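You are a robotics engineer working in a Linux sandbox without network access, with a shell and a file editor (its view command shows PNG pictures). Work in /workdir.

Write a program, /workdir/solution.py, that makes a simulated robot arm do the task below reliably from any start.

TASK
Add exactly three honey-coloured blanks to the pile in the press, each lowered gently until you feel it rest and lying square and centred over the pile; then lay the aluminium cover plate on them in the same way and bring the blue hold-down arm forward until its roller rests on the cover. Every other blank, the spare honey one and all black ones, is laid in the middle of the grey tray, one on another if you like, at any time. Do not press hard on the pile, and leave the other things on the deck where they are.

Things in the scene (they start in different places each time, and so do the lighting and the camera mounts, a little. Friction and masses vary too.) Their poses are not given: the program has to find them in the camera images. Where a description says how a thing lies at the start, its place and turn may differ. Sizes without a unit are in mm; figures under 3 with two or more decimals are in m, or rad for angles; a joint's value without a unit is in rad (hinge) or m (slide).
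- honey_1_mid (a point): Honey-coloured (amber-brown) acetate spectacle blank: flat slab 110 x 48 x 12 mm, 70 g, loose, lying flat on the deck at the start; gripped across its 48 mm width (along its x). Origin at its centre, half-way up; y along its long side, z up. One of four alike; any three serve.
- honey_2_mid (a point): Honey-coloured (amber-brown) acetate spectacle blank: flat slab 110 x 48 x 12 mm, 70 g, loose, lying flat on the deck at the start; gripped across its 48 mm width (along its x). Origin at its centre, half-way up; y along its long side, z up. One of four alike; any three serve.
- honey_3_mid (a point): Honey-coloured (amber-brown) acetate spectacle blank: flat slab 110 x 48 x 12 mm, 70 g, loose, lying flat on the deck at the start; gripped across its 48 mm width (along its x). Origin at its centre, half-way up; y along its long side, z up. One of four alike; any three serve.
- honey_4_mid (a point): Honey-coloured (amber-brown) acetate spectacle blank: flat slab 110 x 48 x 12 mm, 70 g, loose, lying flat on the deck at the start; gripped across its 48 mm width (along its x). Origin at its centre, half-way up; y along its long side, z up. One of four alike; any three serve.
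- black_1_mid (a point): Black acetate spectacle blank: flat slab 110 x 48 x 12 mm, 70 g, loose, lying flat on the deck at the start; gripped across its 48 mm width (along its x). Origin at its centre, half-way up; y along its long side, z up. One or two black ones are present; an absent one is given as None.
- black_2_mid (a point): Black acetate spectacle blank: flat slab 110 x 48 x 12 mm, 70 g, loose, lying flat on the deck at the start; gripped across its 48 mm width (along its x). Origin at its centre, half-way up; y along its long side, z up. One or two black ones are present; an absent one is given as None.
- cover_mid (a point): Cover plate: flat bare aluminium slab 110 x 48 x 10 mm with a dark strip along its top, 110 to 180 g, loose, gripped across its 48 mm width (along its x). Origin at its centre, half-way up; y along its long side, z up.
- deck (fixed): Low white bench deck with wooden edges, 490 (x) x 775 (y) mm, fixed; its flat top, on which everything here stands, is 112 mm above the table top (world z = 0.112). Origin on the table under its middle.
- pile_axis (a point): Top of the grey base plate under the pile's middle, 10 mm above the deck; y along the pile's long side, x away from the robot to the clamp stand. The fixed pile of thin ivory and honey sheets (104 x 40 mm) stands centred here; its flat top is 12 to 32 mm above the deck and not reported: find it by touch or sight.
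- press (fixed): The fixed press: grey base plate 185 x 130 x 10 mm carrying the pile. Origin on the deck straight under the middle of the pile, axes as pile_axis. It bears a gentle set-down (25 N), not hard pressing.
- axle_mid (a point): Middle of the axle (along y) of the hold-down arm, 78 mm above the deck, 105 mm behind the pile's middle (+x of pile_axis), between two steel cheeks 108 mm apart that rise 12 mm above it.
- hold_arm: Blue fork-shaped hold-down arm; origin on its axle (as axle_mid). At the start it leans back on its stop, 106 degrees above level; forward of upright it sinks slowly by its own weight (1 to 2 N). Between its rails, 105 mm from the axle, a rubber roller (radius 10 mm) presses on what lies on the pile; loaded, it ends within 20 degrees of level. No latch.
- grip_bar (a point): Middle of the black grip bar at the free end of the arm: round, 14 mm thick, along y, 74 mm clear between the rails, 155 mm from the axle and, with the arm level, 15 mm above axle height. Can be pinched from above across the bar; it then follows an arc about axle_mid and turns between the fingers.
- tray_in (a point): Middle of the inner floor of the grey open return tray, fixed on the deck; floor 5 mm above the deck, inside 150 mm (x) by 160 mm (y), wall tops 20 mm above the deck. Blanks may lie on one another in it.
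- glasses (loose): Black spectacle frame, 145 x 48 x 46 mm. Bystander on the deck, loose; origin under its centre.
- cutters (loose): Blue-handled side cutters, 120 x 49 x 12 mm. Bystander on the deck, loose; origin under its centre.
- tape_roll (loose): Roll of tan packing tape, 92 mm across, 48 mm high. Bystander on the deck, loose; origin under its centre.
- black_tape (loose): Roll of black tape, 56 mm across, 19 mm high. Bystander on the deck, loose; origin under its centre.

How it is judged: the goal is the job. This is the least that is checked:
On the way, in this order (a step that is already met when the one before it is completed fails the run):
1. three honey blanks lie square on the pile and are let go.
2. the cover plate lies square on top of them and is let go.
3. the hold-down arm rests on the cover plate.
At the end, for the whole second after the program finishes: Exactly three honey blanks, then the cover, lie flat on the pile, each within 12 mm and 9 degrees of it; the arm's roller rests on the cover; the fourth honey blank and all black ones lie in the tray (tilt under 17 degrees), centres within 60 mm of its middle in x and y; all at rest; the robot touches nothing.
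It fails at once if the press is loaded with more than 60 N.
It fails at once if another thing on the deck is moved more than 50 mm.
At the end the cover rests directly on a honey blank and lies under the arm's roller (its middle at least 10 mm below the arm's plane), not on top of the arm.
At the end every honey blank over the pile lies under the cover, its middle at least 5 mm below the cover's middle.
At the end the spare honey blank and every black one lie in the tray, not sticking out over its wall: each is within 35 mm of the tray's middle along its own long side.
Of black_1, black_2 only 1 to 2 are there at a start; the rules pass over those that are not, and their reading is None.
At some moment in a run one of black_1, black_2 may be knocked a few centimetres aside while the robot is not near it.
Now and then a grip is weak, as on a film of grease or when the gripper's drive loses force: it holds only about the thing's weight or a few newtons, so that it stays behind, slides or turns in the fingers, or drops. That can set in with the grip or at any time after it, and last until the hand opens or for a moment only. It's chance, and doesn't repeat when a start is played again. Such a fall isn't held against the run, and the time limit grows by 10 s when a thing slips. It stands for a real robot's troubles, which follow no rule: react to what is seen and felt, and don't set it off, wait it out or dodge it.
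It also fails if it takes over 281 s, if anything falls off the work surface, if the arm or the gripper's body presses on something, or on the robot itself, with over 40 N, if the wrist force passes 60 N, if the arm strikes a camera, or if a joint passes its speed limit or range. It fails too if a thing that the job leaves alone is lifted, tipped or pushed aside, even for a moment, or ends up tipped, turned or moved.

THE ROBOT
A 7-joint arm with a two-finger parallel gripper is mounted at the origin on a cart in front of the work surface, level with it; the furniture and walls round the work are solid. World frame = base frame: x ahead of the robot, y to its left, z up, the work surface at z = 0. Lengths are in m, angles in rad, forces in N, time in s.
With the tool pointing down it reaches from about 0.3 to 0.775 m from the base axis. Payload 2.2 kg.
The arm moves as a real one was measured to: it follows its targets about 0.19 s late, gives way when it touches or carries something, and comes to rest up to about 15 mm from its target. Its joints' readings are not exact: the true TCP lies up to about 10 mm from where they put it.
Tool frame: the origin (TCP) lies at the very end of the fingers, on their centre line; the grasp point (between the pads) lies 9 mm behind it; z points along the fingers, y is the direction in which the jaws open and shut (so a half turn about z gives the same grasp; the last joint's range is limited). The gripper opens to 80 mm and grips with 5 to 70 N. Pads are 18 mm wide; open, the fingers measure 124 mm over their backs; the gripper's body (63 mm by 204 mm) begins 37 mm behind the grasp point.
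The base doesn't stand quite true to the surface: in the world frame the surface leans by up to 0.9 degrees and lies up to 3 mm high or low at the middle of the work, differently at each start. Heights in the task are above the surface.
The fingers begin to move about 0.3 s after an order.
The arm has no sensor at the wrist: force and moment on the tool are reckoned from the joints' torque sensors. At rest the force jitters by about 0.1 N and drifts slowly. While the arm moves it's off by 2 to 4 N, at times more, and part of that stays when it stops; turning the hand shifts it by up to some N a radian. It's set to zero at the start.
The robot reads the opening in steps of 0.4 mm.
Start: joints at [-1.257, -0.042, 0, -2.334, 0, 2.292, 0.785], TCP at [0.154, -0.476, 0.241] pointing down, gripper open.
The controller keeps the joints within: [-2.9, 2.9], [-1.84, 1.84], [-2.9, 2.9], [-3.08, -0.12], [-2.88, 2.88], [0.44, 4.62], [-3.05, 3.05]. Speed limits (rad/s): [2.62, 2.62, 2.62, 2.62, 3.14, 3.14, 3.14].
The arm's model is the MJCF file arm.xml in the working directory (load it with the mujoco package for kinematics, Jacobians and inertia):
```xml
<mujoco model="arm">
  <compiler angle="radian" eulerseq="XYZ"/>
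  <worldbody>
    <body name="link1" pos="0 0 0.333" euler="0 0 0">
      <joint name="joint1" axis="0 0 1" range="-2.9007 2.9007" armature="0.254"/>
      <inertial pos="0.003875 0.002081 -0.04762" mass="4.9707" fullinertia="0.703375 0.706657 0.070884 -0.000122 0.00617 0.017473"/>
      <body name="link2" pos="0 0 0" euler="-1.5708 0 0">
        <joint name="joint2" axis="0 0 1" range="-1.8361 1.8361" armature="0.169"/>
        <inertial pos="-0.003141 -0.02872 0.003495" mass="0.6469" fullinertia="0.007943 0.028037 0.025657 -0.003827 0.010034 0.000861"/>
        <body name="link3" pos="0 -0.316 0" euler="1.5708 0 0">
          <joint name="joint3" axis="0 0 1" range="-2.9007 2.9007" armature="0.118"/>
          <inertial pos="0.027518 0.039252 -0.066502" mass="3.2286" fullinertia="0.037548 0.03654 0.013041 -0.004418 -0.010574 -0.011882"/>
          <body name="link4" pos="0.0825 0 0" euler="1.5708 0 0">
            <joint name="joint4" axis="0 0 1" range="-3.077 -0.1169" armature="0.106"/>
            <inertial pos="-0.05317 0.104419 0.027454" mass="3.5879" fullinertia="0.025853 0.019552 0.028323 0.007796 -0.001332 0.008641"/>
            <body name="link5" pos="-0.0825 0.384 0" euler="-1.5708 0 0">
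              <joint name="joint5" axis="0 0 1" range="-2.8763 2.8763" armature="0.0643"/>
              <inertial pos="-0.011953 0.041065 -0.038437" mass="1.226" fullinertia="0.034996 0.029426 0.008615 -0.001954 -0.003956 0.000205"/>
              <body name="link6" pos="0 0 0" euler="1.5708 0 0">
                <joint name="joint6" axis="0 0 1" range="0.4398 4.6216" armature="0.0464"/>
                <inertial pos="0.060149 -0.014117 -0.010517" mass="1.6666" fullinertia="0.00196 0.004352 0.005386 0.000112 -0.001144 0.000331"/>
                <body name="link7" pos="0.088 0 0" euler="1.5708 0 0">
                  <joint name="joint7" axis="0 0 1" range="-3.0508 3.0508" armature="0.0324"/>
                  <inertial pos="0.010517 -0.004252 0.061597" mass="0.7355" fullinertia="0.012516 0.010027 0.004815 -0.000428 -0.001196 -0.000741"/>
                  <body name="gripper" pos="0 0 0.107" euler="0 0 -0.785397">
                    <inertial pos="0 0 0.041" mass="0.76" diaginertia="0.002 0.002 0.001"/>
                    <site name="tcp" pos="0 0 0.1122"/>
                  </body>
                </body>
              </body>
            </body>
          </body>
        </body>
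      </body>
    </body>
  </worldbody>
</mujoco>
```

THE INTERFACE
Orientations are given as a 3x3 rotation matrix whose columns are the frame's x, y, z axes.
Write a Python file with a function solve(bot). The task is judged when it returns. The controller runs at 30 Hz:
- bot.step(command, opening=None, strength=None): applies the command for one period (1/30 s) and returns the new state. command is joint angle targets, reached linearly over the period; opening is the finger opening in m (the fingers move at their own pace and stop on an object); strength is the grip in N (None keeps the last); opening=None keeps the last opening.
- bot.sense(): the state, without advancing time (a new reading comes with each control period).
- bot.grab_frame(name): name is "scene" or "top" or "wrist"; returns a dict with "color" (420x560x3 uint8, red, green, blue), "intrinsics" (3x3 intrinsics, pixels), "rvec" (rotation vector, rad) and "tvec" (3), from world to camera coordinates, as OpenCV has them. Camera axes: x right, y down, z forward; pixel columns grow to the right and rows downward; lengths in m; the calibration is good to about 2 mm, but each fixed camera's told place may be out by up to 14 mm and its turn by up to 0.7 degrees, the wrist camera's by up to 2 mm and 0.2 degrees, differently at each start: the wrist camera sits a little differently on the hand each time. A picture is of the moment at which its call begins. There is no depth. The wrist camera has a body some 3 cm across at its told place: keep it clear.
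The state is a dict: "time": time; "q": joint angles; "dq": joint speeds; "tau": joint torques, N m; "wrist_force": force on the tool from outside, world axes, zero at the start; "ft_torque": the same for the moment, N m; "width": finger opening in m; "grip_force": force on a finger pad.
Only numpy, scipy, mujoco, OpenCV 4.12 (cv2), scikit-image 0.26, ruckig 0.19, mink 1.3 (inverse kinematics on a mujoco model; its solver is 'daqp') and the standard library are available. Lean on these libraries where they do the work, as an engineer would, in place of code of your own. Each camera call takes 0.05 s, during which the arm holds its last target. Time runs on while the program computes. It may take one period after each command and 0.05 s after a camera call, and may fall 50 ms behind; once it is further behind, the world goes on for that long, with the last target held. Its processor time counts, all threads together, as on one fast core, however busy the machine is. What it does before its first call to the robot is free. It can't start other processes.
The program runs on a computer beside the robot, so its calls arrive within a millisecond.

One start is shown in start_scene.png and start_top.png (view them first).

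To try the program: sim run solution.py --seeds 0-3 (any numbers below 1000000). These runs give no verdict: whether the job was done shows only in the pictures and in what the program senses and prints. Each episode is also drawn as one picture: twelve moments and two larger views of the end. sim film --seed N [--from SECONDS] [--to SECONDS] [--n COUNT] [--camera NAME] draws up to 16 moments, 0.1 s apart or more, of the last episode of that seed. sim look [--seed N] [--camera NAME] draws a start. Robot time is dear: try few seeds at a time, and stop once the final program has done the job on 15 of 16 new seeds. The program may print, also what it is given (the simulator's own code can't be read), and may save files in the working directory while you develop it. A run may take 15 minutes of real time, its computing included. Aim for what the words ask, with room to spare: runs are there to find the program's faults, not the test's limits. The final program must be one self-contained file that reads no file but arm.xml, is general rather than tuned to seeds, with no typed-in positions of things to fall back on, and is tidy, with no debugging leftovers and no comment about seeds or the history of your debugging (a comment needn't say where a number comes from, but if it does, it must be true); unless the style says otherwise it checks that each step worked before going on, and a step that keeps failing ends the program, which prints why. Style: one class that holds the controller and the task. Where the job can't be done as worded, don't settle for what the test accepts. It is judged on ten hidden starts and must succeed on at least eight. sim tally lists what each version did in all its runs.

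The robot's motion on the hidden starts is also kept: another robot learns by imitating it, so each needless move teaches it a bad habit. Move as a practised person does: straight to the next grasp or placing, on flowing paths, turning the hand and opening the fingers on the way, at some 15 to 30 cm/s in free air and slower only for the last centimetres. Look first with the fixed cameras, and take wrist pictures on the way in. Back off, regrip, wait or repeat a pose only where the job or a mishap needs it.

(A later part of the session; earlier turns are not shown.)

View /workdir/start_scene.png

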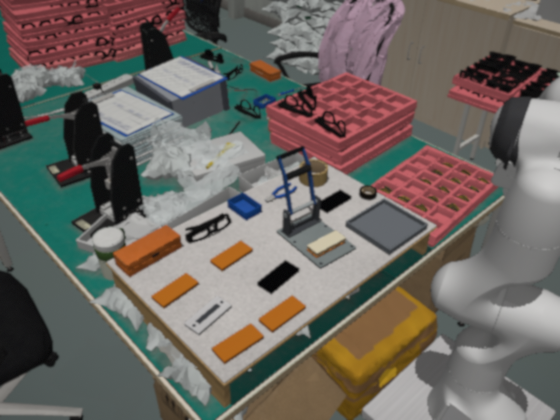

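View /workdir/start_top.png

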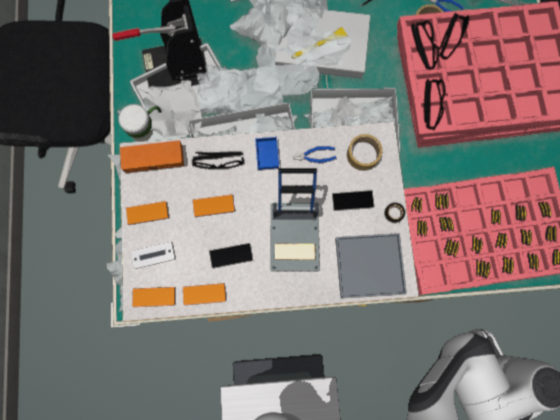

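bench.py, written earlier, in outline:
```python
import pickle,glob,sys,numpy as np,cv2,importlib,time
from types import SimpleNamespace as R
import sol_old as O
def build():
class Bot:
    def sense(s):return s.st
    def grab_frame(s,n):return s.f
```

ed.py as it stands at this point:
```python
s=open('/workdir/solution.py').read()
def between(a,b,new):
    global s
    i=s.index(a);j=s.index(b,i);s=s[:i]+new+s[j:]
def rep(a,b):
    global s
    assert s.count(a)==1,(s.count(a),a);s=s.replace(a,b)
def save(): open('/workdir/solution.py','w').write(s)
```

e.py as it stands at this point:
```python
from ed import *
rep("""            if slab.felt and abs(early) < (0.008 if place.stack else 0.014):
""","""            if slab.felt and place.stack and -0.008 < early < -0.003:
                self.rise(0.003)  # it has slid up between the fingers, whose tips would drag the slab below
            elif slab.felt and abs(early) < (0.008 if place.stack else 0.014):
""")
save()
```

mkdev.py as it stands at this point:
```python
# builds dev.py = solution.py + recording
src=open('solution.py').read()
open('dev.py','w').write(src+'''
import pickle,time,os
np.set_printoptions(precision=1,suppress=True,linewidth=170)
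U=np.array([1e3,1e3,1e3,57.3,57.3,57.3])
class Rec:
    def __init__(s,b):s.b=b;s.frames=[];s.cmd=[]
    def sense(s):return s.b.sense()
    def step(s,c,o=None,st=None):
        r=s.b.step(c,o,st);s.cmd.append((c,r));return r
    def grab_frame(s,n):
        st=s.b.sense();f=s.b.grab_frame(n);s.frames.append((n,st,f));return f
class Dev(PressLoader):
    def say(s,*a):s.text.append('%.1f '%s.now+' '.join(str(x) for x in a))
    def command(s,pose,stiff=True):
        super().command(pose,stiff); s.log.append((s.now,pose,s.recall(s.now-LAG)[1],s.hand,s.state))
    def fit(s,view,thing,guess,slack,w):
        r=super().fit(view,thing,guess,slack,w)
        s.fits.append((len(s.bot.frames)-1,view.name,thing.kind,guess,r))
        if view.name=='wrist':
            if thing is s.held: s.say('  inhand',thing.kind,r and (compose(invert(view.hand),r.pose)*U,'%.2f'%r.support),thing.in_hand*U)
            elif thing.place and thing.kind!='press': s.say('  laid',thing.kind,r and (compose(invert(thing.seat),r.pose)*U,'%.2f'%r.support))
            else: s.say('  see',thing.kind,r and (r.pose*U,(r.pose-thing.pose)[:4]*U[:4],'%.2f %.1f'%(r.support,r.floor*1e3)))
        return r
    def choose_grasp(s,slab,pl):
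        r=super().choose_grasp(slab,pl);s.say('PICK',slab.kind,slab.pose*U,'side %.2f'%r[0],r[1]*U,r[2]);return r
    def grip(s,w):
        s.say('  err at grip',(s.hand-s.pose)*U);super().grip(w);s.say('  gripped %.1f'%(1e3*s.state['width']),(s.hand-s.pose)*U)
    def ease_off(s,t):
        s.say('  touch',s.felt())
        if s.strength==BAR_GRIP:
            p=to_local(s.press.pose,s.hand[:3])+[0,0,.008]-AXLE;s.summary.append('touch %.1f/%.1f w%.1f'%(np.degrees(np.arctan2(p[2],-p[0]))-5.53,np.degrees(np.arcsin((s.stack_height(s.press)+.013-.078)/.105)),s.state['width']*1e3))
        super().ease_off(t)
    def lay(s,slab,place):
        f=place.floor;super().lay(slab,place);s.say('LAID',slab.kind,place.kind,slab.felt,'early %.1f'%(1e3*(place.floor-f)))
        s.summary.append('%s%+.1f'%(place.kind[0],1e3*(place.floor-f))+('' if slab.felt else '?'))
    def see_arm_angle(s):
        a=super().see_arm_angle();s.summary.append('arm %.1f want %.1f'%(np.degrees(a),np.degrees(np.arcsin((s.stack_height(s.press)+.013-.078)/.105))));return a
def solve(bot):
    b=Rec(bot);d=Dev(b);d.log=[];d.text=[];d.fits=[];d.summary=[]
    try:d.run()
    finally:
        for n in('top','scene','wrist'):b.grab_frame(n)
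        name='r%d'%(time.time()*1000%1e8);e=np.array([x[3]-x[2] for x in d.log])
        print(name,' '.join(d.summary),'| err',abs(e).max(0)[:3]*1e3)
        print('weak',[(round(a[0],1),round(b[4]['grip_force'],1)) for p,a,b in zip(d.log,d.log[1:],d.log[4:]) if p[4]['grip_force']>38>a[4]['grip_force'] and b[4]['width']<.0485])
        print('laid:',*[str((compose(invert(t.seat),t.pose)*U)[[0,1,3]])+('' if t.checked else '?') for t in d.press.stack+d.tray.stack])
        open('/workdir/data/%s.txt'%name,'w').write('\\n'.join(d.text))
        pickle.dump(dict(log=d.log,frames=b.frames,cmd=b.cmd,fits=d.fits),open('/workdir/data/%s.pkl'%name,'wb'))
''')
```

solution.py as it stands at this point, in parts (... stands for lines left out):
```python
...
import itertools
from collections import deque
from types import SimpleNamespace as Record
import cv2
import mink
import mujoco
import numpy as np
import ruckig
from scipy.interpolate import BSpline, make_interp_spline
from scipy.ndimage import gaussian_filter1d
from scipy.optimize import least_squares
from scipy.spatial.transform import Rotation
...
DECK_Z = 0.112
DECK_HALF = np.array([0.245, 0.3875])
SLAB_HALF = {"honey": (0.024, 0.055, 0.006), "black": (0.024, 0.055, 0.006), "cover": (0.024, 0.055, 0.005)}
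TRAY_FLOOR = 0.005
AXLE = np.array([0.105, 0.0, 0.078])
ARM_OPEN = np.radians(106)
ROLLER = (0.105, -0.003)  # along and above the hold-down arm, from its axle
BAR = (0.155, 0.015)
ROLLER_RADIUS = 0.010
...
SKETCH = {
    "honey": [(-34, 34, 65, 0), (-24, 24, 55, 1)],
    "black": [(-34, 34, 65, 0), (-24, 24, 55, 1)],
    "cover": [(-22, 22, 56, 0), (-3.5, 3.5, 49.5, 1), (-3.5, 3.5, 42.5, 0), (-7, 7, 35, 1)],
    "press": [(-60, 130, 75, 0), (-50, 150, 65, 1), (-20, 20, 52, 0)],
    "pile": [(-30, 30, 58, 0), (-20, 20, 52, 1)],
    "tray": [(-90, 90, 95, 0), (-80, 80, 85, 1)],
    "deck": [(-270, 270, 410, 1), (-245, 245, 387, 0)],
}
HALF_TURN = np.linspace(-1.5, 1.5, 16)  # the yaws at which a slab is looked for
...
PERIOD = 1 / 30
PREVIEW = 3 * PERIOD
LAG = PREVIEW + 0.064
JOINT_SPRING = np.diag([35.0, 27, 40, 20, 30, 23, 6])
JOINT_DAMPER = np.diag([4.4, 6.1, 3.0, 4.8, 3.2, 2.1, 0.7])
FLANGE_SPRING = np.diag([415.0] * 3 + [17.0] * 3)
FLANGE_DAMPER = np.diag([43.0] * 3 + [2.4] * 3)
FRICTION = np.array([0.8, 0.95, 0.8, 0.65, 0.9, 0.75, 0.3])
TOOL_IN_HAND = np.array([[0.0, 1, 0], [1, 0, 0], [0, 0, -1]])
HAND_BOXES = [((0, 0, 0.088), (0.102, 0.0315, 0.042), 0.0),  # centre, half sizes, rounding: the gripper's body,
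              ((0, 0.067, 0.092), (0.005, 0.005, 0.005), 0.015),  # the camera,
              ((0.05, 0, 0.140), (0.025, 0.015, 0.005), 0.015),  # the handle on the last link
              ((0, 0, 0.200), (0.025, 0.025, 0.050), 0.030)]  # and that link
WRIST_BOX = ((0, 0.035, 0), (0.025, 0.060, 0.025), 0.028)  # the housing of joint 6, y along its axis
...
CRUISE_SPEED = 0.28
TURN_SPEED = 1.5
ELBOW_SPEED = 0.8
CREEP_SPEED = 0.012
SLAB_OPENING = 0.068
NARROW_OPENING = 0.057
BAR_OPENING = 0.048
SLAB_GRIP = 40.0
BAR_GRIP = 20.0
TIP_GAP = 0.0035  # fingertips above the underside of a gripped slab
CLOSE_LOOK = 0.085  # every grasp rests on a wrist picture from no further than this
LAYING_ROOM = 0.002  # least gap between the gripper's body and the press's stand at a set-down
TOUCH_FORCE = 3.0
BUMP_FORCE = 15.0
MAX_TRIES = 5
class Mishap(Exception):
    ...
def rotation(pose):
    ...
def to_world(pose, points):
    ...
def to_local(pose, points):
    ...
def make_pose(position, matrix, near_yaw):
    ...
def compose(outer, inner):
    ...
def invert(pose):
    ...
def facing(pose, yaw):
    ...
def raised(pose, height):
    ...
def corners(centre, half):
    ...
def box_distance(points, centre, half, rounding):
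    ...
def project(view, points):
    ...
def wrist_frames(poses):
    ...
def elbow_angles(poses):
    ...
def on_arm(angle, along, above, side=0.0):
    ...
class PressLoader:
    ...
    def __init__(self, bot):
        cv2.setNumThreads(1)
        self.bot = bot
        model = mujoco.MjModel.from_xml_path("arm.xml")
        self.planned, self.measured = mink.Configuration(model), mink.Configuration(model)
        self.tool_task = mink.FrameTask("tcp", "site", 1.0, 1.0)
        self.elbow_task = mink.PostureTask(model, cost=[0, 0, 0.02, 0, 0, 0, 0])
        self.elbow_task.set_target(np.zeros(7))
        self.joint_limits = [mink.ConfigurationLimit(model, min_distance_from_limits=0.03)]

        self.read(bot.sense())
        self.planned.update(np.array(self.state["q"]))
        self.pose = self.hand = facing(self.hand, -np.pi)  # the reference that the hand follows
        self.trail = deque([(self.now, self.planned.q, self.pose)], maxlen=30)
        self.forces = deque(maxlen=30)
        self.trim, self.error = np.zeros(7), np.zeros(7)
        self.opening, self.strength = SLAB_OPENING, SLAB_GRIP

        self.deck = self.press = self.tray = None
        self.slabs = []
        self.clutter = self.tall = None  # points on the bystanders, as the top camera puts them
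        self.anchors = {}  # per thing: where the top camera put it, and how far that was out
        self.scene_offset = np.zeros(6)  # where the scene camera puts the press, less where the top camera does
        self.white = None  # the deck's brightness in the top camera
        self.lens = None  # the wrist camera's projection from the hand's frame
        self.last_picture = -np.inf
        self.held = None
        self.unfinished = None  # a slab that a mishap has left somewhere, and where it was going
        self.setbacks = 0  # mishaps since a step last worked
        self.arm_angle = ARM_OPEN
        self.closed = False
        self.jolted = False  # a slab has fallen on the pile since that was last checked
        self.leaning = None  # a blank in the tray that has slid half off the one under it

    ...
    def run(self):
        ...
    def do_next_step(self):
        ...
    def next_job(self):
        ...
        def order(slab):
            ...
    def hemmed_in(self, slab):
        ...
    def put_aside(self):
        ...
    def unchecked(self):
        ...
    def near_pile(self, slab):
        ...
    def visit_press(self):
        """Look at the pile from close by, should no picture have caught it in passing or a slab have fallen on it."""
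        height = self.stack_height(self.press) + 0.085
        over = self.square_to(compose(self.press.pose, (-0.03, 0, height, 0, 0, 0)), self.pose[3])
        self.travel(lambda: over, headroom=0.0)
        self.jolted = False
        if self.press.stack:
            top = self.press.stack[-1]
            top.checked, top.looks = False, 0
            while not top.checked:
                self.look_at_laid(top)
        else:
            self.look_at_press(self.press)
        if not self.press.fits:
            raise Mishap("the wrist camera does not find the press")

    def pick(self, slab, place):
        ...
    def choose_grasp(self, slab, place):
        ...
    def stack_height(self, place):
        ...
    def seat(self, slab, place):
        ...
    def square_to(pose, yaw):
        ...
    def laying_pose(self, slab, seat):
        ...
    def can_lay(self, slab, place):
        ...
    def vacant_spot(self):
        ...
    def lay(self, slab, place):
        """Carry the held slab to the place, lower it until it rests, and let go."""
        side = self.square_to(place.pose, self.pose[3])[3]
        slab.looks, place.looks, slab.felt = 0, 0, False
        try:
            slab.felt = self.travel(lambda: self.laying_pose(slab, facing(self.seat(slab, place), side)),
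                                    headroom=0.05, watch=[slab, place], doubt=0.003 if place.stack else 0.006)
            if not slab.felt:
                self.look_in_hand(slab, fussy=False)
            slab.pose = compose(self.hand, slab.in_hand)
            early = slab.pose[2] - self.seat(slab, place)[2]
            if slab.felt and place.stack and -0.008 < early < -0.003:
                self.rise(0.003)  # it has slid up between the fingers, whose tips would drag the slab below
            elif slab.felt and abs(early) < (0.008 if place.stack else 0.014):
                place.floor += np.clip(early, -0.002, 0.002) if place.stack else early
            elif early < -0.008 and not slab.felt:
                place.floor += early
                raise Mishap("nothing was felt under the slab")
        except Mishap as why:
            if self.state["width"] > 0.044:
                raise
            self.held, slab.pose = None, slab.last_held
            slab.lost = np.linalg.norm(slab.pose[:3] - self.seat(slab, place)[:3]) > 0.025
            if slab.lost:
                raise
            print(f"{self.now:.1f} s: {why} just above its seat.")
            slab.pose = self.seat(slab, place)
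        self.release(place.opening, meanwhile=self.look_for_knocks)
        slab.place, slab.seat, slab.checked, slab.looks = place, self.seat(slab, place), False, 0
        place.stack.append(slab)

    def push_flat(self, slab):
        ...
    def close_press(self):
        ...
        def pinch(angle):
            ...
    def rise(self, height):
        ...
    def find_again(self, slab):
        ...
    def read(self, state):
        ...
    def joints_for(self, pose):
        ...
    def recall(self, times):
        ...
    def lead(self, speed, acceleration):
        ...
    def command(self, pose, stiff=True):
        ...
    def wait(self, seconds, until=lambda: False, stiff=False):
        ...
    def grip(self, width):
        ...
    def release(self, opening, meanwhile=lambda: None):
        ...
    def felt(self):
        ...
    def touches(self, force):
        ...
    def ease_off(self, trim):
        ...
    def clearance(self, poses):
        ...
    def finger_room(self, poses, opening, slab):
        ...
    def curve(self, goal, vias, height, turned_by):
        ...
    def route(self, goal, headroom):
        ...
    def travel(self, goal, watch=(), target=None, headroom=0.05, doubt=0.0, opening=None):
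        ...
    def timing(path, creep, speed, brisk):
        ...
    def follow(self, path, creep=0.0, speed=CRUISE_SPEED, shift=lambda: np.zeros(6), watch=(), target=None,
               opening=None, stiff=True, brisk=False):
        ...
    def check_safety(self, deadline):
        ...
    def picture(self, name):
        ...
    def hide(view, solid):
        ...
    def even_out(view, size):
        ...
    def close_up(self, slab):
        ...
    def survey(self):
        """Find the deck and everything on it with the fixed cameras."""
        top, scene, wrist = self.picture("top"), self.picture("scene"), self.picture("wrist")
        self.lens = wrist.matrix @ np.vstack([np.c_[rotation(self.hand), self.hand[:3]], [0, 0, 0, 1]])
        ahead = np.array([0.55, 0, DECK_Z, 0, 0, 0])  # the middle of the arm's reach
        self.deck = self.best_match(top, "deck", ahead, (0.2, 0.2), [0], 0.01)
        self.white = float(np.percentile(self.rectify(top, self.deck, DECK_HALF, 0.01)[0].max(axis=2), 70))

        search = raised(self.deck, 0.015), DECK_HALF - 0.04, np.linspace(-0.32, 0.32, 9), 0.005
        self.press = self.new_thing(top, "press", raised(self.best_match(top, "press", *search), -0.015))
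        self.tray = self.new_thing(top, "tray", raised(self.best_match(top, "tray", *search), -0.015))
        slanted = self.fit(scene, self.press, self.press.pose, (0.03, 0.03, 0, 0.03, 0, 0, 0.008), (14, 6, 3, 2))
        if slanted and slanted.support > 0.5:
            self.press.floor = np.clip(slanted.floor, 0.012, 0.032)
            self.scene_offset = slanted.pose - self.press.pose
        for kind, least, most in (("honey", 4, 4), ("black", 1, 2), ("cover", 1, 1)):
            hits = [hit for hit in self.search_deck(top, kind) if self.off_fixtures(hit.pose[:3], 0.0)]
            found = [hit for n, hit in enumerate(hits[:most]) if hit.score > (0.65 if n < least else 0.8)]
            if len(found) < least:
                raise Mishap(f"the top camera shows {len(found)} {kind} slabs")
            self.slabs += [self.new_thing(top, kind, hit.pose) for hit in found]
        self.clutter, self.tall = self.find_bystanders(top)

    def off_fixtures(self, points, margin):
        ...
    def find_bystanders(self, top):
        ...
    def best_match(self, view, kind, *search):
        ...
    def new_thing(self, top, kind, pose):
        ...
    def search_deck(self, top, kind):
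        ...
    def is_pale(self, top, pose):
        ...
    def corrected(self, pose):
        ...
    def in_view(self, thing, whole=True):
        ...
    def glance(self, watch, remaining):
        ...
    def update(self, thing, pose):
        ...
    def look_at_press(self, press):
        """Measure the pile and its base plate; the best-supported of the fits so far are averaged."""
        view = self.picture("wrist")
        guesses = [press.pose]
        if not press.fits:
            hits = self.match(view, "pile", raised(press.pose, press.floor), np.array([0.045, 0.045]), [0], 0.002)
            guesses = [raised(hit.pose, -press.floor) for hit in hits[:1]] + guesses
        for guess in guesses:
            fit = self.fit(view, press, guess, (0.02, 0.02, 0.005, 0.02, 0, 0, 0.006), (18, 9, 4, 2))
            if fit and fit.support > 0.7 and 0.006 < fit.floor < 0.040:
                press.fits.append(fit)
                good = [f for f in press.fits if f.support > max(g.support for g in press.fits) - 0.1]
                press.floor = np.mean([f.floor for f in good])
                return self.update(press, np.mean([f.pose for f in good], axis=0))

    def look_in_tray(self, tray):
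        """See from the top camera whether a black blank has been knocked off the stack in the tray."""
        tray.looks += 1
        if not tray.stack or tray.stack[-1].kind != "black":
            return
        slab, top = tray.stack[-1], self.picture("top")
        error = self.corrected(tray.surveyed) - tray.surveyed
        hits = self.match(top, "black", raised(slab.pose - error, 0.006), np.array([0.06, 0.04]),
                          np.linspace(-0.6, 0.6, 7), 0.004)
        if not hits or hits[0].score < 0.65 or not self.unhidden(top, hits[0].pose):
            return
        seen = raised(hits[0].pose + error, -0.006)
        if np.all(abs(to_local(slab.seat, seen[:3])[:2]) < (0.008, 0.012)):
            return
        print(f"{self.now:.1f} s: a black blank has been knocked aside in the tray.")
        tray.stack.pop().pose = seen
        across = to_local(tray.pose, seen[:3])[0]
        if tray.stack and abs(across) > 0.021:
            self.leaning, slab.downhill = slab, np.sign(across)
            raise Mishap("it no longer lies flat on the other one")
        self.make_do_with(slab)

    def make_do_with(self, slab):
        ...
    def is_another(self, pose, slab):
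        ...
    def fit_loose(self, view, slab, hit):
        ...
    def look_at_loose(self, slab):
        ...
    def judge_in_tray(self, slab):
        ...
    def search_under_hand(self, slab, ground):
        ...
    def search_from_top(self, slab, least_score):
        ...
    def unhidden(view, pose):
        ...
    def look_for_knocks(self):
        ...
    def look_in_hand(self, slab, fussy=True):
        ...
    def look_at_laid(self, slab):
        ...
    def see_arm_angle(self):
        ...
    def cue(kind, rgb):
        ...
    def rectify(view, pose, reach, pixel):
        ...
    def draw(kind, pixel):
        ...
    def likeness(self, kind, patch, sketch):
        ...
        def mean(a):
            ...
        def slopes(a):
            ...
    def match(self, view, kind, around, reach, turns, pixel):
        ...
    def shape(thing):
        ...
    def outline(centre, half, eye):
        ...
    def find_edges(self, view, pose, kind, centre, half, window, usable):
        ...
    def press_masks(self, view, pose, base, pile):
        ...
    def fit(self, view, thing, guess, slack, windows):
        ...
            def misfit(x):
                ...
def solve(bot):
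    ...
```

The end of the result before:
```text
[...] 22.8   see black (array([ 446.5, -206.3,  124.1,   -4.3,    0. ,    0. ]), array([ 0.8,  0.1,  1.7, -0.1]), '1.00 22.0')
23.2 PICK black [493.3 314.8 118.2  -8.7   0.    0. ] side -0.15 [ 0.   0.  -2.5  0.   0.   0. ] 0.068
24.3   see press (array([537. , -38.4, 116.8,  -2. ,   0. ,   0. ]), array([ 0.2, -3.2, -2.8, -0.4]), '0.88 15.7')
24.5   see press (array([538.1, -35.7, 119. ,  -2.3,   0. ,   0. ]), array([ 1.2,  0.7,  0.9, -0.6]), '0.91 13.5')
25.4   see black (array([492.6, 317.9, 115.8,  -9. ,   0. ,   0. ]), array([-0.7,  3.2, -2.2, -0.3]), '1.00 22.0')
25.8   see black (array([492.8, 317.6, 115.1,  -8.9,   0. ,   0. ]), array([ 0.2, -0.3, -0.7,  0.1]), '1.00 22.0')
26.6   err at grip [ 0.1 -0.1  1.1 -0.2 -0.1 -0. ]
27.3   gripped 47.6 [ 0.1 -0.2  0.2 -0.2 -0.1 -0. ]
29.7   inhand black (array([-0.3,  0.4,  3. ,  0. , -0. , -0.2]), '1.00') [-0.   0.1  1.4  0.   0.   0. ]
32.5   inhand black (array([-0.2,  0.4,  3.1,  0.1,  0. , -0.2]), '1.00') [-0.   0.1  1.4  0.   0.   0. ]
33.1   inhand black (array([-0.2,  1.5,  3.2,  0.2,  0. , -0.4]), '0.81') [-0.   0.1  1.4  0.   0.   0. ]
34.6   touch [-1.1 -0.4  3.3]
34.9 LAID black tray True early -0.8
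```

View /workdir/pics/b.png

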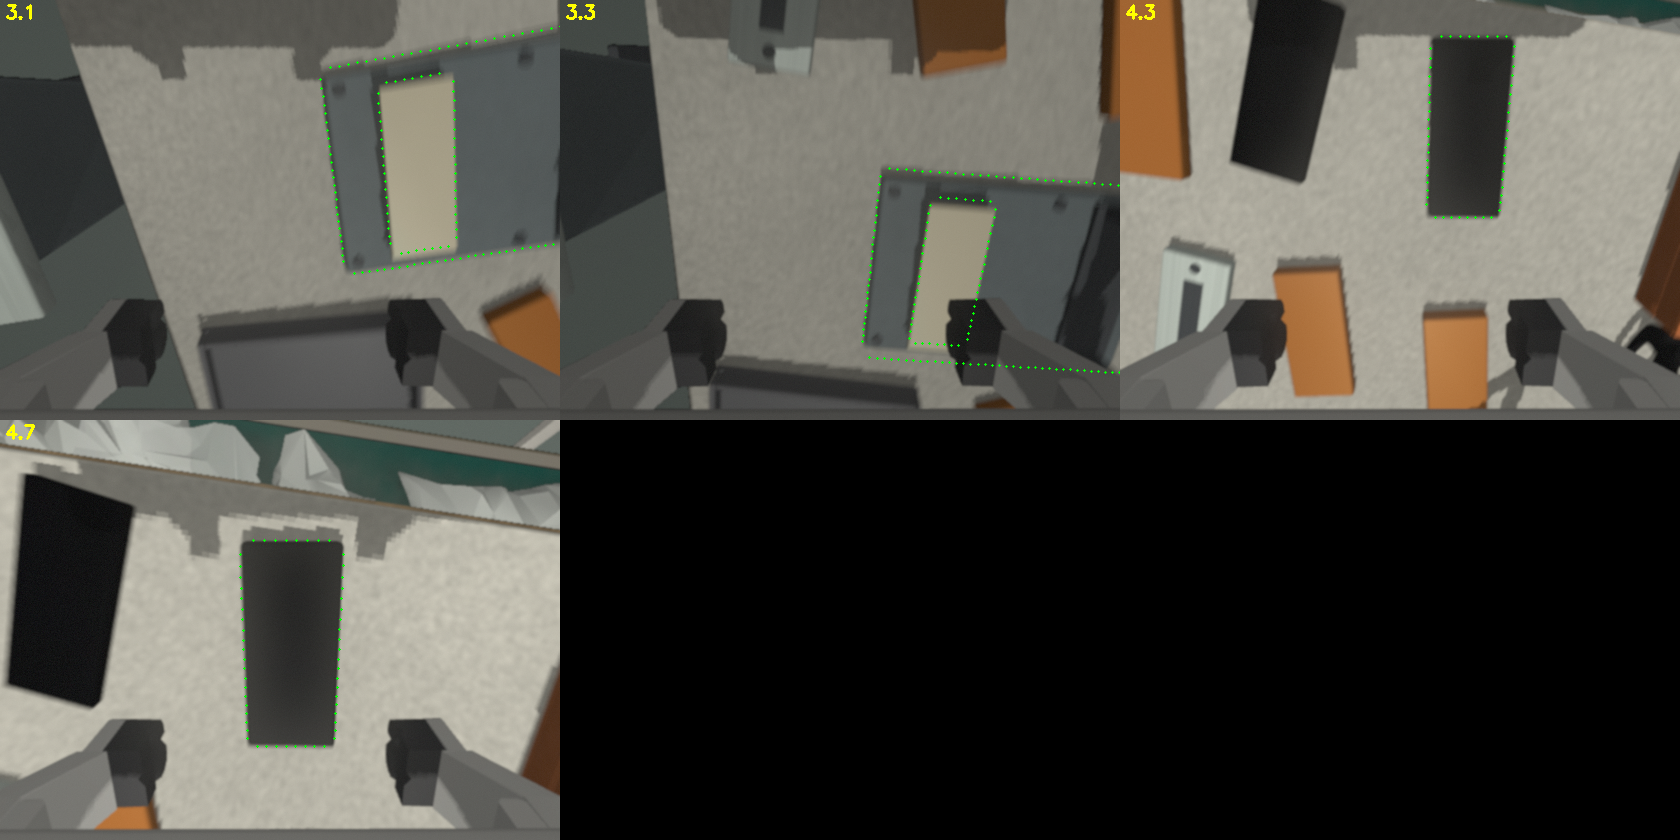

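```bash
cd /workdir && rm data/bench.pkl; cat > b8.py <<'EOF'
import pickle,glob,numpy as np,solution as S
from types import SimpleNamespace as R
from bench import B
np.set_printoptions(precision=1,suppress=True,linewidth=220)
class Bot:
    def sense(s):return s.st
    def grab_frame(s,n):return s.f[n]
C=[];done=set()
for p in sorted({c['run'] for c in B})[::-1]:
    d=pickle.load(open(p,'rb'));F=d['frames'];b=Bot();b.st=F[0][1];b.f={n:f for n,_,f in F[:3]};L=S.PressLoader(b);L.survey()
    key=tuple(np.round(L.press.pose[:2]*200))
    T=np.array([c['truth'][:3]-[0,0,S.SLAB_HALF[c['kind']][2]] for c in B if c['run']==p]);T=T[T[:,2]<np.median(T[:,2])+.006]
    if key in done or len(T)<6:continue
    done.add(key)
    A=np.c_[np.ones(len(T)),T[:,:2]-L.press.pose[:2]];z=np.linalg.solve(A.T@A+np.diag([0,.02,.02]),A.T@T[:,2])[0]
    V=[];seen=set()
    for x in d['fits']:
        if x[1]=='wrist' and x[2]=='press' and x[0] not in seen and x[4] and x[4].floor<.04:
            seen.add(x[0]);b.st=F[x[0]][1];b.f['wrist']=F[x[0]][2];L.read(b.st);V.append((L.picture('wrist'),x[3]))
    laid=[x[4].pose[2]-.006 for x in d['fits'] if x[1]=='wrist' and x[2]=='honey' and x[4] and x[4].support>.85 and np.linalg.norm(x[4].pose[:2]-V[0][1][:2])<.025 and F[x[0]][1]['width']>.06]
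    C.append((p,z,L.press.floor,min(laid)-z if laid else np.nan,V))
print('scene floor - true',np.array([(c[2]-c[3])*1e3 for c in C]))
for name,sl in(('free',.006),('fixed',0)):
    Z=[];Y=[];SU=[];TOP=[]
    for p,z,fl,tf,V in C:
        r=[L.fit(v,R(kind='press',floor=fl),g,(.02,.02,.005,.02,0,0,sl),(18,9,4,2)) for v,g in V];r=[x for x in r if x]
        SU+=[x.support for x in r];r=[x for x in r if x.support>.7]
        Z+=[(x.pose[2]-z)*1e3 for x in r];TOP+=[(x.pose[2]+x.floor-z-tf)*1e3 for x in r];y=np.array([x.pose[1] for x in r]);Y+=list((y-np.median(y))*1e3)
    print(name,len(Z),'z',np.percentile(Z,[0,5,50,95,100]),'top',np.nanpercentile(TOP,[0,5,50,95,100]),'y',np.percentile(Y,[0,5,50,95,100]),'sup',np.percentile(SU,[0,5,50]).round(2).tolist())
EOF
python b8.py
```

```text
scene floor - true [  nan   9.2  14.4  -0.3  -6.7   0.6  -3.7  -1.7  -3.8  -4.5   0.9 -10.5   nan -12.9  -3.3  -1.5  -0.7  -1.7  -7.   -6.2]
free 85 z [-21.  -13.5  -1.3   5.8  17.2] top [-17.1 -15.8  -3.3   2.    9.2] y [-4.7 -1.9  0.   2.2  3.7] sup [0.65, 0.82, 0.94]
fixed 84 z [-20.6 -11.2  -1.6   3.5   5. ] top [-16.4 -14.7  -4.8  -0.1   1.6] y [-4.5 -1.4  0.   1.3  3. ] sup [0.62, 0.75, 0.93]
```

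```bash
cd /workdir && cat >> b8.py <<'EOF'
for p,z,fl,tf,V in C:
    print(p[5:],'z %.1f scene %.1f true %.1f'%(z*1e3,fl*1e3,tf*1e3))
    for sl in(.006,0):
        r=[L.fit(v,R(kind='press',floor=fl),g,(.02,.02,.005,.02,0,0,sl),(18,9,4,2)) for v,g in V]
        print('     ',' | '.join('%.1f %.1f y%.1f s%.2f'%((x.pose[2]-z)*1e3,x.floor*1e3,x.pose[1]*1e3,x.support) for x in r if x))
EOF
python b8.py
```

```text
scene floor - true [  nan   9.2  14.4  -0.3  -6.7   0.6  -3.7  -1.7  -3.8  -4.5   0.9 -10.5   nan -12.9  -3.3  -1.5  -0.7  -1.7  -7.   -6.2]
free 85 z [-21.  -13.5  -1.3   5.8  17.2] top [-17.1 -15.8  -3.3   2.    9.2] y [-4.7 -1.9  0.   2.2  3.7] sup [0.65, 0.82, 0.94]
fixed 84 z [-20.6 -11.2  -1.6   3.5   5. ] top [-16.4 -14.7  -4.8  -0.1   1.6] y [-4.5 -1.4  0.   1.3  3. ] sup [0.62, 0.75, 0.93]
r29870777.pkl z 112.5 scene 21.1 true nan
      5.1 15.6 y-37.2 s0.89 | 17.2 8.1 y-33.3 s0.82 | 4.3 15.7 y-38.4 s0.88 | 6.5 13.5 y-35.7 s0.91 | -1.7 21.5 y-41.2 s0.70
      4.4 21.1 y-37.4 s0.80 | 3.8 21.1 y-36.1 s0.69 | 3.7 21.1 y-38.6 s0.83 | 4.1 21.1 y-36.6 s0.81 | -1.3 21.1 y-41.2 s0.70
r29173934.pkl z 124.1 scene 12.8 true 3.6
      -14.2 22.2 y-21.2 s0.94 | -17.8 21.5 y-21.3 s0.89
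      -14.2 12.8 y-21.2 s0.79 | -12.1 12.8 y-21.4 s0.94
r28996925.pkl z 130.3 scene 17.2 true 2.8
      -17.0 17.1 y-32.3 s0.98 | -17.8 19.9 y-33.5 s0.99 | -21.0 21.2 y-33.9 s0.94
      -17.0 17.2 y-32.3 s0.98 | -17.2 17.2 y-33.3 s0.97 | -20.6 17.2 y-34.0 s0.94
r28793074.pkl z 117.8 scene 12.9 true 13.3
      -2.9 15.5 y2.1 s1.00 | -3.5 16.4 y0.7 s1.00 | -3.5 16.5 y2.1 s0.98 | -3.8 17.2 y1.0 s1.00 | -2.2 14.3 y3.3 s1.00 | 4.4 10.7 y4.6 s0.96
      -2.2 12.9 y2.2 s0.98 | 0.0 12.9 y2.0 s0.99 | -3.2 12.9 y2.1 s0.90 | -3.4 12.9 y1.2 s0.94 | -1.7 12.9 y3.3 s0.97 | 0.4 12.9 y3.5 s0.96
r28630988.pkl z 113.1 scene 15.4 true 22.0
      -0.4 18.1 y-92.3 s0.99 | 0.1 16.6 y-91.5 s1.00 | -0.7 20.8 y-92.0 s0.91 | -6.2 26.8 y-93.8 s0.88 | -4.1 25.2 y-93.8 s0.98 | -4.0 25.4 y-93.7 s0.98 | -0.9 19.5 y-92.8 s0.94 | -1.2 20.9 y-93.2 s1.00
      0.3 15.4 y-92.1 s0.96 | 0.7 15.4 y-91.2 s1.00 | -0.4 15.4 y-92.0 s0.74 | -0.4 15.4 y-92.4 s0.90 | -3.6 15.4 y-93.9 s0.93 | -3.4 15.4 y-93.8 s0.94 | -0.4 15.4 y-92.7 s0.94 | -0.5 15.4 y-93.0 s0.94
r28310450.pkl z 114.1 scene 27.0 true 26.5
      -2.2 24.8 y-32.6 s0.94 | -4.2 27.3 y-34.6 s0.99 | -2.0 36.3 y-33.1 s0.98 | -1.5 37.1 y-33.5 s1.00
      -2.7 27.0 y-32.7 s1.00 | -4.0 27.0 y-34.5 s0.99 | -2.0 27.0 y-33.1 s1.00 | -0.7 27.0 y-33.3 s0.97
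r27908687.pkl z 113.8 scene 13.3 true 17.0
      4.6 10.3 y-29.2 s0.86 | 5.4 9.4 y-28.1 s0.87 | 0.7 13.1 y-31.0 s0.93 | 5.8 11.3 y-29.7 s0.76
      3.7 13.3 y-29.6 s0.91 | 5.0 13.3 y-28.4 s0.87 | 0.6 13.3 y-31.1 s0.93 | 1.2 13.3 y-31.1 s0.82
r27907653.pkl z 115.4 scene 26.9 true 28.6
      -3.8 28.0 y-6.9 s0.89 | -3.8 28.5 y-9.0 s0.91 | -4.3 28.0 y-9.1 s0.87 | -2.1 23.9 y-8.3 s0.87
      -3.0 26.9 y-6.9 s0.84 | -2.8 26.9 y-8.6 s0.90 | -4.3 26.9 y-9.1 s0.89 | -2.7 26.9 y-8.3 s0.88
r27892814.pkl z 110.7 scene 16.2 true 19.9
      1.9 14.9 y12.8 s0.90 | 5.6 11.8 y16.5 s0.92 | -1.5 19.4 y10.2 s0.95 | 4.2 17.9 y15.4 s0.65
      1.3 16.2 y12.5 s0.89 | 1.9 16.2 y15.6 s0.92 | -1.2 16.2 y10.1 s0.85 | 3.8 16.2 y15.2 s0.62
r27890449.pkl z 111.4 scene 18.9 true 23.4
      0.9 20.2 y2.1 s0.85 | 15.5 10.1 y4.5 s0.94 | -0.5 22.3 y1.3 s0.99 | -3.7 26.2 y-0.6 s0.95 | 0.2 19.2 y1.9 s0.95 | -0.8 20.4 y0.4 s0.93
      1.4 18.9 y2.2 s0.85 | 1.9 18.9 y1.9 s0.84 | -0.2 18.9 y1.3 s0.94 | -0.5 18.9 y0.2 s0.86 | 0.4 18.9 y1.9 s0.95 | -0.3 18.9 y0.5 s0.86
r26925210.pkl z 113.0 scene 31.1 true 30.3
      1.7 22.6 y-11.0 s0.89 | 7.8 17.8 y-8.7 s0.82 | -2.3 26.8 y-11.3 s0.88
      0.7 31.1 y-11.2 s0.79 | -1.9 31.1 y-11.8 s0.95 | -6.4 31.1 y-10.8 s0.91
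r26922118.pkl z 116.0 scene 26.0 true 36.4
      -1.3 24.1 y-58.1 s1.00 | -3.6 23.4 y-59.5 s1.00 | -10.6 34.0 y-57.3 s0.95 | -1.5 21.6 y-57.6 s0.90 | -1.3 20.7 y-57.9 s0.91
      -1.9 26.0 y-58.1 s1.00 | -5.3 26.0 y-60.0 s1.00 | -5.9 26.0 y-57.5 s0.94 | -2.4 26.0 y-57.6 s0.86 | -1.8 26.0 y-58.1 s0.92
r26378945.pkl z 116.9 scene 31.1 true nan
      1.3 27.7 y20.1 s0.93 | 2.3 26.7 y20.9 s0.83 | 0.3 26.7 y19.5 s1.00 | -0.4 27.7 y19.4 s0.92 | 0.3 27.2 y19.0 s0.98
      -0.4 31.1 y20.0 s0.90 | -0.3 31.1 y20.0 s0.84 | -2.5 31.1 y19.6 s0.91 | -2.6 31.1 y19.6 s0.86 | -2.0 31.1 y18.4 s0.95
r26180385.pkl z 115.3 scene 29.5 true 42.4
      -0.3 27.1 y0.4 s0.98 | -0.6 26.6 y-0.5 s0.99 | -6.2 35.9 y0.9 s0.95 | -4.2 33.6 y-1.4 s0.93 | -1.1 28.9 y0.2 s0.88 | -1.2 28.2 y-0.2 s0.99
      -1.0 29.5 y0.4 s1.00 | -1.8 29.5 y-0.8 s0.98 | -1.8 29.5 y0.5 s1.00 | -2.0 29.5 y-0.9 s1.00 | -1.2 29.5 y0.1 s0.88 | -1.7 29.5 y-0.3 s0.99
r26171871.pkl z 116.3 scene 19.6 true 22.9
      -2.1 22.7 y-94.0 s0.99 | -4.8 28.1 y-96.6 s1.00 | -1.6 21.2 y-93.4 s1.00 | -3.8 22.1 y-94.7 s0.94 | -2.8 21.9 y-94.1 s0.99
      -1.7 19.6 y-94.0 s0.99 | -2.8 19.6 y-95.8 s0.93 | -1.3 19.6 y-93.4 s0.95 | -3.7 19.6 y-94.8 s0.94 | -2.3 19.6 y-94.2 s0.93
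r26171654.pkl z 109.1 scene 25.0 true 26.4
      -1.0 24.2 y-88.0 s0.91 | -1.8 23.2 y-89.4 s0.96 | -3.2 24.1 y-89.4 s0.90 | -2.2 25.0 y-88.5 s0.99
      -1.1 25.0 y-88.1 s0.92 | -2.9 25.0 y-89.9 s0.99 | -3.4 25.0 y-89.3 s0.91 | -2.2 25.0 y-88.5 s0.99
r25890177.pkl z 116.4 scene 29.1 true 29.9
      -0.3 27.0 y-62.5 s0.95 | -0.9 27.1 y-63.5 s0.78
      -2.6 29.1 y-62.7 s0.93 | -2.2 29.1 y-63.9 s0.80
r25886564.pkl z 112.1 scene 12.0 true 13.7
      -1.3 12.1 y8.7 s1.00 | -3.0 13.8 y7.1 s1.00
      -1.3 12.0 y8.7 s1.00 | -2.3 12.0 y7.4 s1.00
r24904168.pkl z 111.5 scene 12.0 true 19.0
      1.7 12.0 y-75.2 s0.88 | -0.8 11.5 y-71.9 s0.94 | -1.4 15.9 y-70.3 s0.94 | -1.2 17.1 y-70.3 s1.00 | -1.5 16.7 y-70.2 s0.93 | -1.7 17.9 y-70.8 s0.97
      1.4 12.0 y-74.9 s0.88 | -0.9 12.0 y-71.9 s0.94 | -0.6 12.0 y-70.3 s0.87 | -0.4 12.0 y-70.2 s0.94 | -0.8 12.0 y-70.3 s0.88 | -1.0 12.0 y-70.6 s0.92
r24687769.pkl z 115.0 scene 17.2 true 23.4
      -1.7 20.9 y-27.7 s0.84 | -0.0 20.3 y-27.8 s0.95 | 1.0 18.3 y-27.5 s0.83
      -1.6 17.2 y-27.6 s0.71 | 2.4 17.2 y-27.5 s1.00 | 1.4 17.2 y-27.3 s0.83
```

```bash
cd /workdir && cat > e.py <<'EOF'
from ed import *
between('''        for guess in guesses:
            fit = self.fit(view, press''','''    def look_in_tray(''','''        pile = Record(kind="press", floor=self.pile_height or press.floor)
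        for guess, slack in itertools.product(guesses, (0.006, 0)):
            fit = self.fit(view, pile, guess, (0.02, 0.02, 0.005, 0.02, 0, 0, slack), (18, 9, 4, 2))
            if fit and fit.support > 0.7 and abs(fit.floor - pile.floor) < (0.006 if self.pile_height else 0.014):
                press.fits.append(fit)
                good = [f for f in press.fits if f.support > max(g.support for g in press.fits) - 0.1]
                press.floor = np.median([f.floor for f in good])
                return self.update(press, np.median([f.pose for f in good], axis=0))

''')
rep('''        """Measure the pile and its base plate; the best-supported of the fits so far are averaged."""
''','''        """Measure the pile and its base plate, and take the median of the best-supported fits so far.

        From above the pile's height is uncertain: where it strays from the scene camera's, that is used instead.
        """
''')
rep("self.press.floor = np.clip(slanted.floor, 0.012, 0.032)","self.press.floor = self.pile_height = np.clip(slanted.floor, 0.012, 0.032)")
rep("""        self.white = None""","""        self.pile_height = None  # as the scene camera sees it
        self.white = None""")
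rep("""            elif slab.felt and abs(early) < (0.008 if place.stack else 0.014):
                place.floor += np.clip(early, -0.002, 0.002) if place.stack else early
""","""            elif slab.felt and place.stack:
                place.floor += np.clip(early, -0.002, 0.002)
            elif slab.felt and early < 0.014:
                place.floor += early
""")
save()
EOF
python e.py; awk 'length>120{print FNR": "$0}' solution.py; python mkdev.py && sim run dev.py --seeds 206,30 | grep -v drawn; for f in $(ls -t data/r*.txt | head -2); do grep "see press" $f | cut -c1-170; echo; done
```

```text
seed 206: stopped at 3.10 s: the program stopped with an error, or used up its computing time (3.1 s, 0.32 s of it while the program computed)
  peaks (forces smoothed over 0.04 s; joint_speed as a share of its limit): {'wrist_N': 1.84, 'joint_speed': 0.25}
  printed:
    Traceback (most recent call last):
      File "/workdir/dev.py", line 1324, in solve
        try:d.run()
            ~~~~~^^
      File "/workdir/dev.py", line 200, in run
        self.do_next_step()
        ~~~~~~~~~~~~~~~~~^^
      File "/workdir/dev.py", line 225, in do_next_step
        self.pick(slab, place)
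        ~~~~~~~~~^^^^^^^^^^^^^
      File "/workdir/dev.py", line 285, in pick
        touched = self.travel(lambda: compose(facing(slab.pose, side), hold), headroom=0.085, target=slab,
      File "/workdir/dev.py", line 647, in travel
        return self.follow(path, creep, shift=lambda: goal() - aim, watch=watch, target=target, opening=opening)
               ~~~~~~~~~~~^^^^^^^^^^^^^^^^^^^^^^^^^^^^^^^^^^^^^^^^^^^^^^^^^^^^^^^^^^^^^^^^^^^^^^^^^^^^^^^^^^^^^^
      File "/workdir/dev.py", line 693, in follow
        if self.glance(watch, remaining):
           ~~~~~~~~~~~^^^^^^^^^^^^^^^^^^
      File "/workdir/dev.py", line 885, in glance
        look(thing)
        ~~~~^^^^^^^
      File "/workdir/dev.py", line 915, in look_at_press
        fit = self.fit(view, pile, guess, (0.02, 0.02, 0.005, 0.02, 0, 0, slack), (18, 9, 4, 2))
      File "/workdir/dev.py", line 1305, in fit
        elif thing.place and thing.kind!='press': s.say('  laid',thing.kind,r and (compose(invert(thing.seat),r.pose)*U,'%.2f'%r.support))
             ^^^^^^^^^^^
    AttributeError: 'types.SimpleNamespace' object has no attribute 'place'
    r29996302  | err [1.1 3.1 4. ]
    weak []
    laid:
seed 30: stopped at 3.08 s: the program stopped with an error, or used up its computing time (3.08 s, 0.3 s of it while the program computed)
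  peaks (forces smoothed over 0.04 s; joint_speed as a share of its limit): {'wrist_N': 1.96, 'joint_speed': 0.29}
  printed:
    Traceback (most recent call last):
      File "/workdir/dev.py", line 1324, in solve
        try:d.run()
            ~~~~~^^
      File "/workdir/dev.py", line 200, in run
        self.do_next_step()
        ~~~~~~~~~~~~~~~~~^^
      File "/workdir/dev.py", line 225, in do_next_step
        self.pick(slab, place)
        ~~~~~~~~~^^^^^^^^^^^^^
      File "/workdir/dev.py", line 285, in pick
        touched = self.travel(lambda: compose(facing(slab.pose, side), hold), headroom=0.085, target=slab,
      File "/workdir/dev.py", line 647, in travel
        return self.follow(path, creep, shift=lambda: goal() - aim, watch=watch, target=target, opening=opening)
               ~~~~~~~~~~~^^^^^^^^^^^^^^^^^^^^^^^^^^^^^^^^^^^^^^^^^^^^^^^^^^^^^^^^^^^^^^^^^^^^^^^^^^^^^^^^^^^^^^
      File "/workdir/dev.py", line 693, in follow
        if self.glance(watch, remaining):
           ~~~~~~~~~~~^^^^^^^^^^^^^^^^^^
      File "/workdir/dev.py", line 885, in glance
        look(thing)
        ~~~~^^^^^^^
      File "/workdir/dev.py", line 915, in look_at_press
        fit = self.fit(view, pile, guess, (0.02, 0.02, 0.005, 0.02, 0, 0, slack), (18, 9, 4, 2))
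      File "/workdir/dev.py", line 1305, in fit
        elif thing.place and thing.kind!='press': s.say('  laid',thing.kind,r and (compose(invert(thing.seat),r.pose)*U,'%.2f'%r.support))
             ^^^^^^^^^^^
    AttributeError: 'types.SimpleNamespace' object has no attribute 'place'
    r29998670  | err [1.2 2.9 4.1]
    weak []
    laid:
2 run
```

```bash
cd /workdir && cat > e.py <<'EOF'
from ed import *
rep("""        pile = Record(kind="press", floor=self.pile_height or press.floor)
""","""        pile = Record(kind="press", floor=self.pile_height or 0.022)
""")
rep("(0.006 if self.pile_height else 0.014)","(0.006 if self.pile_height else 0.016)")
rep("""        else:
            self.look_at_press(self.press)
""","""        else:
            self.pile_height = None
            self.look_at_press(self.press)
""")
save()
s=open('mkdev.py').read()
s=s.replace("elif thing.place and thing.kind!='press'","elif thing.kind!='press' and thing.place").replace("(r.pose-thing.pose)[:4]","(r.pose-getattr(thing,'pose',guess))[:4]")
open('mkdev.py','w').write(s)
EOF
python e.py; python mkdev.py && sim run dev.py --seeds 206,30 | grep -v drawn; for f in $(ls -t data/r*.txt | head -2); do grep "see press" $f | cut -c1-170; echo; done
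```

```text
seed 206: ran (62.87 s, 0.55 s of it while the program computed)
  peaks (forces smoothed over 0.04 s; joint_speed as a share of its limit): {'wrist_N': 7.7, 'joint_speed': 0.31}
  printed:
    Done after 61 s.
    r30133330 t-8.3 t-0.3 t+1.4 p+1.4 p-0.3 p+0.1 p-0.3 touch 1.9/2.0 w13.3 arm 3.0 want 2.0 | err [5.1 9.6 5.1]
    weak [(24.0, 5.5)]
    laid: [ 1.  -0.6 -0.1] [ 1.  -2.  -0.2] [ 1.1 -3.1  0.3] [ 0.6 -0.4  0.4] [0.5 0.2 0. ] [ 1.4 -2.5  0.2] [ 1.2 -1.1 -0. ]
seed 30: ran (54.31 s, 0.49 s of it while the program computed)
  peaks (forces smoothed over 0.04 s; joint_speed as a share of its limit): {'wrist_N': 9.99, 'joint_speed': 0.31}
  printed:
    Done after 53 s.
    r30110678 t-5.9 t+2.0 p+2.8 p-0.4 p-0.2 p-0.1 touch -0.2/0.1 w13.3 arm 0.0 want 0.1 | err [5.4 4.2 5.8]
    weak [(5.9, 18.6), (15.4, 26.6)]
    laid: [ 1.4 -1.2  0. ] [ 0.9 -4.1  0.4] [ 1.5 -0.2 -0. ] [ 1.1 -0.4  0.2] [ 2.3 -1.7 -0.1] [ 0.4  0.6 -0. ]
2 run
3.0   see press (array([537.3, -37.2, 117.4,  -1.5,   0. ,   0. ]), array([0.5, 2.7, 5.4, 0.2]), '0.89 15.8')
3.3   see press (array([536.3, -33.4, 129.7,  -1.6,   0. ,   0. ]), array([-1. ,  3.8, 12.4, -0.2]), '0.82 8.0')
3.3   see press (array([538. , -36. , 116.4,  -1.7,   0. ,   0. ]), array([ 0.7,  1.2, -0.9, -0.2]), '0.76 21.1')
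13.1   see press (array([535.9, -36.2, 126.1,  -1.8,   0. ,   0. ]), array([-1.4,  1. , 10.7, -0.3]), '0.79 10.9')
13.1   see press (array([537.2, -37.1, 112.8,  -1.8,   0. ,   0. ]), array([-0.1,  0.1, -2.7, -0.4]), '0.67 21.1')
27.6   see press (array([536.8, -39.7, 112.8,  -1.6,   0. ,   0. ]), array([-0.4, -2.5,  0.2, -0.1]), '0.63 19.3')
27.6   see press (array([536.9, -41.5, 110.5,  -1.7,   0. ,   0. ]), array([-0.3, -4.3, -2.1, -0.2]), '0.67 21.1')
27.8   see press (array([537.9, -35.8, 117.4,  -2.2,   0. ,   0. ]), array([ 0.7,  1.4,  4.8, -0.7]), '0.79 14.3')
27.8   see press (array([537.9, -35.9, 117. ,  -2.2,   0. ,   0. ]), array([ 0.6,  1.3,  4.4, -0.7]), '0.72 21.1')

3.0   see press (array([452. ,  12.8, 112.7,   1.5,   0. ,   0. ]), array([-0.5,  2.1,  0.7,  0.1]), '0.88 15.0')
3.2   see press (array([452.2,  16.5, 116.3,   0.6,   0. ,   0. ]), array([ 0.2,  3.7,  3.6, -0.9]), '0.92 11.8')
18.8   see press (array([450.8,   9.3, 107.7,   1. ,   0. ,   0. ]), array([-1.3, -5.3, -3.6, -0. ]), '0.92 19.7')
```

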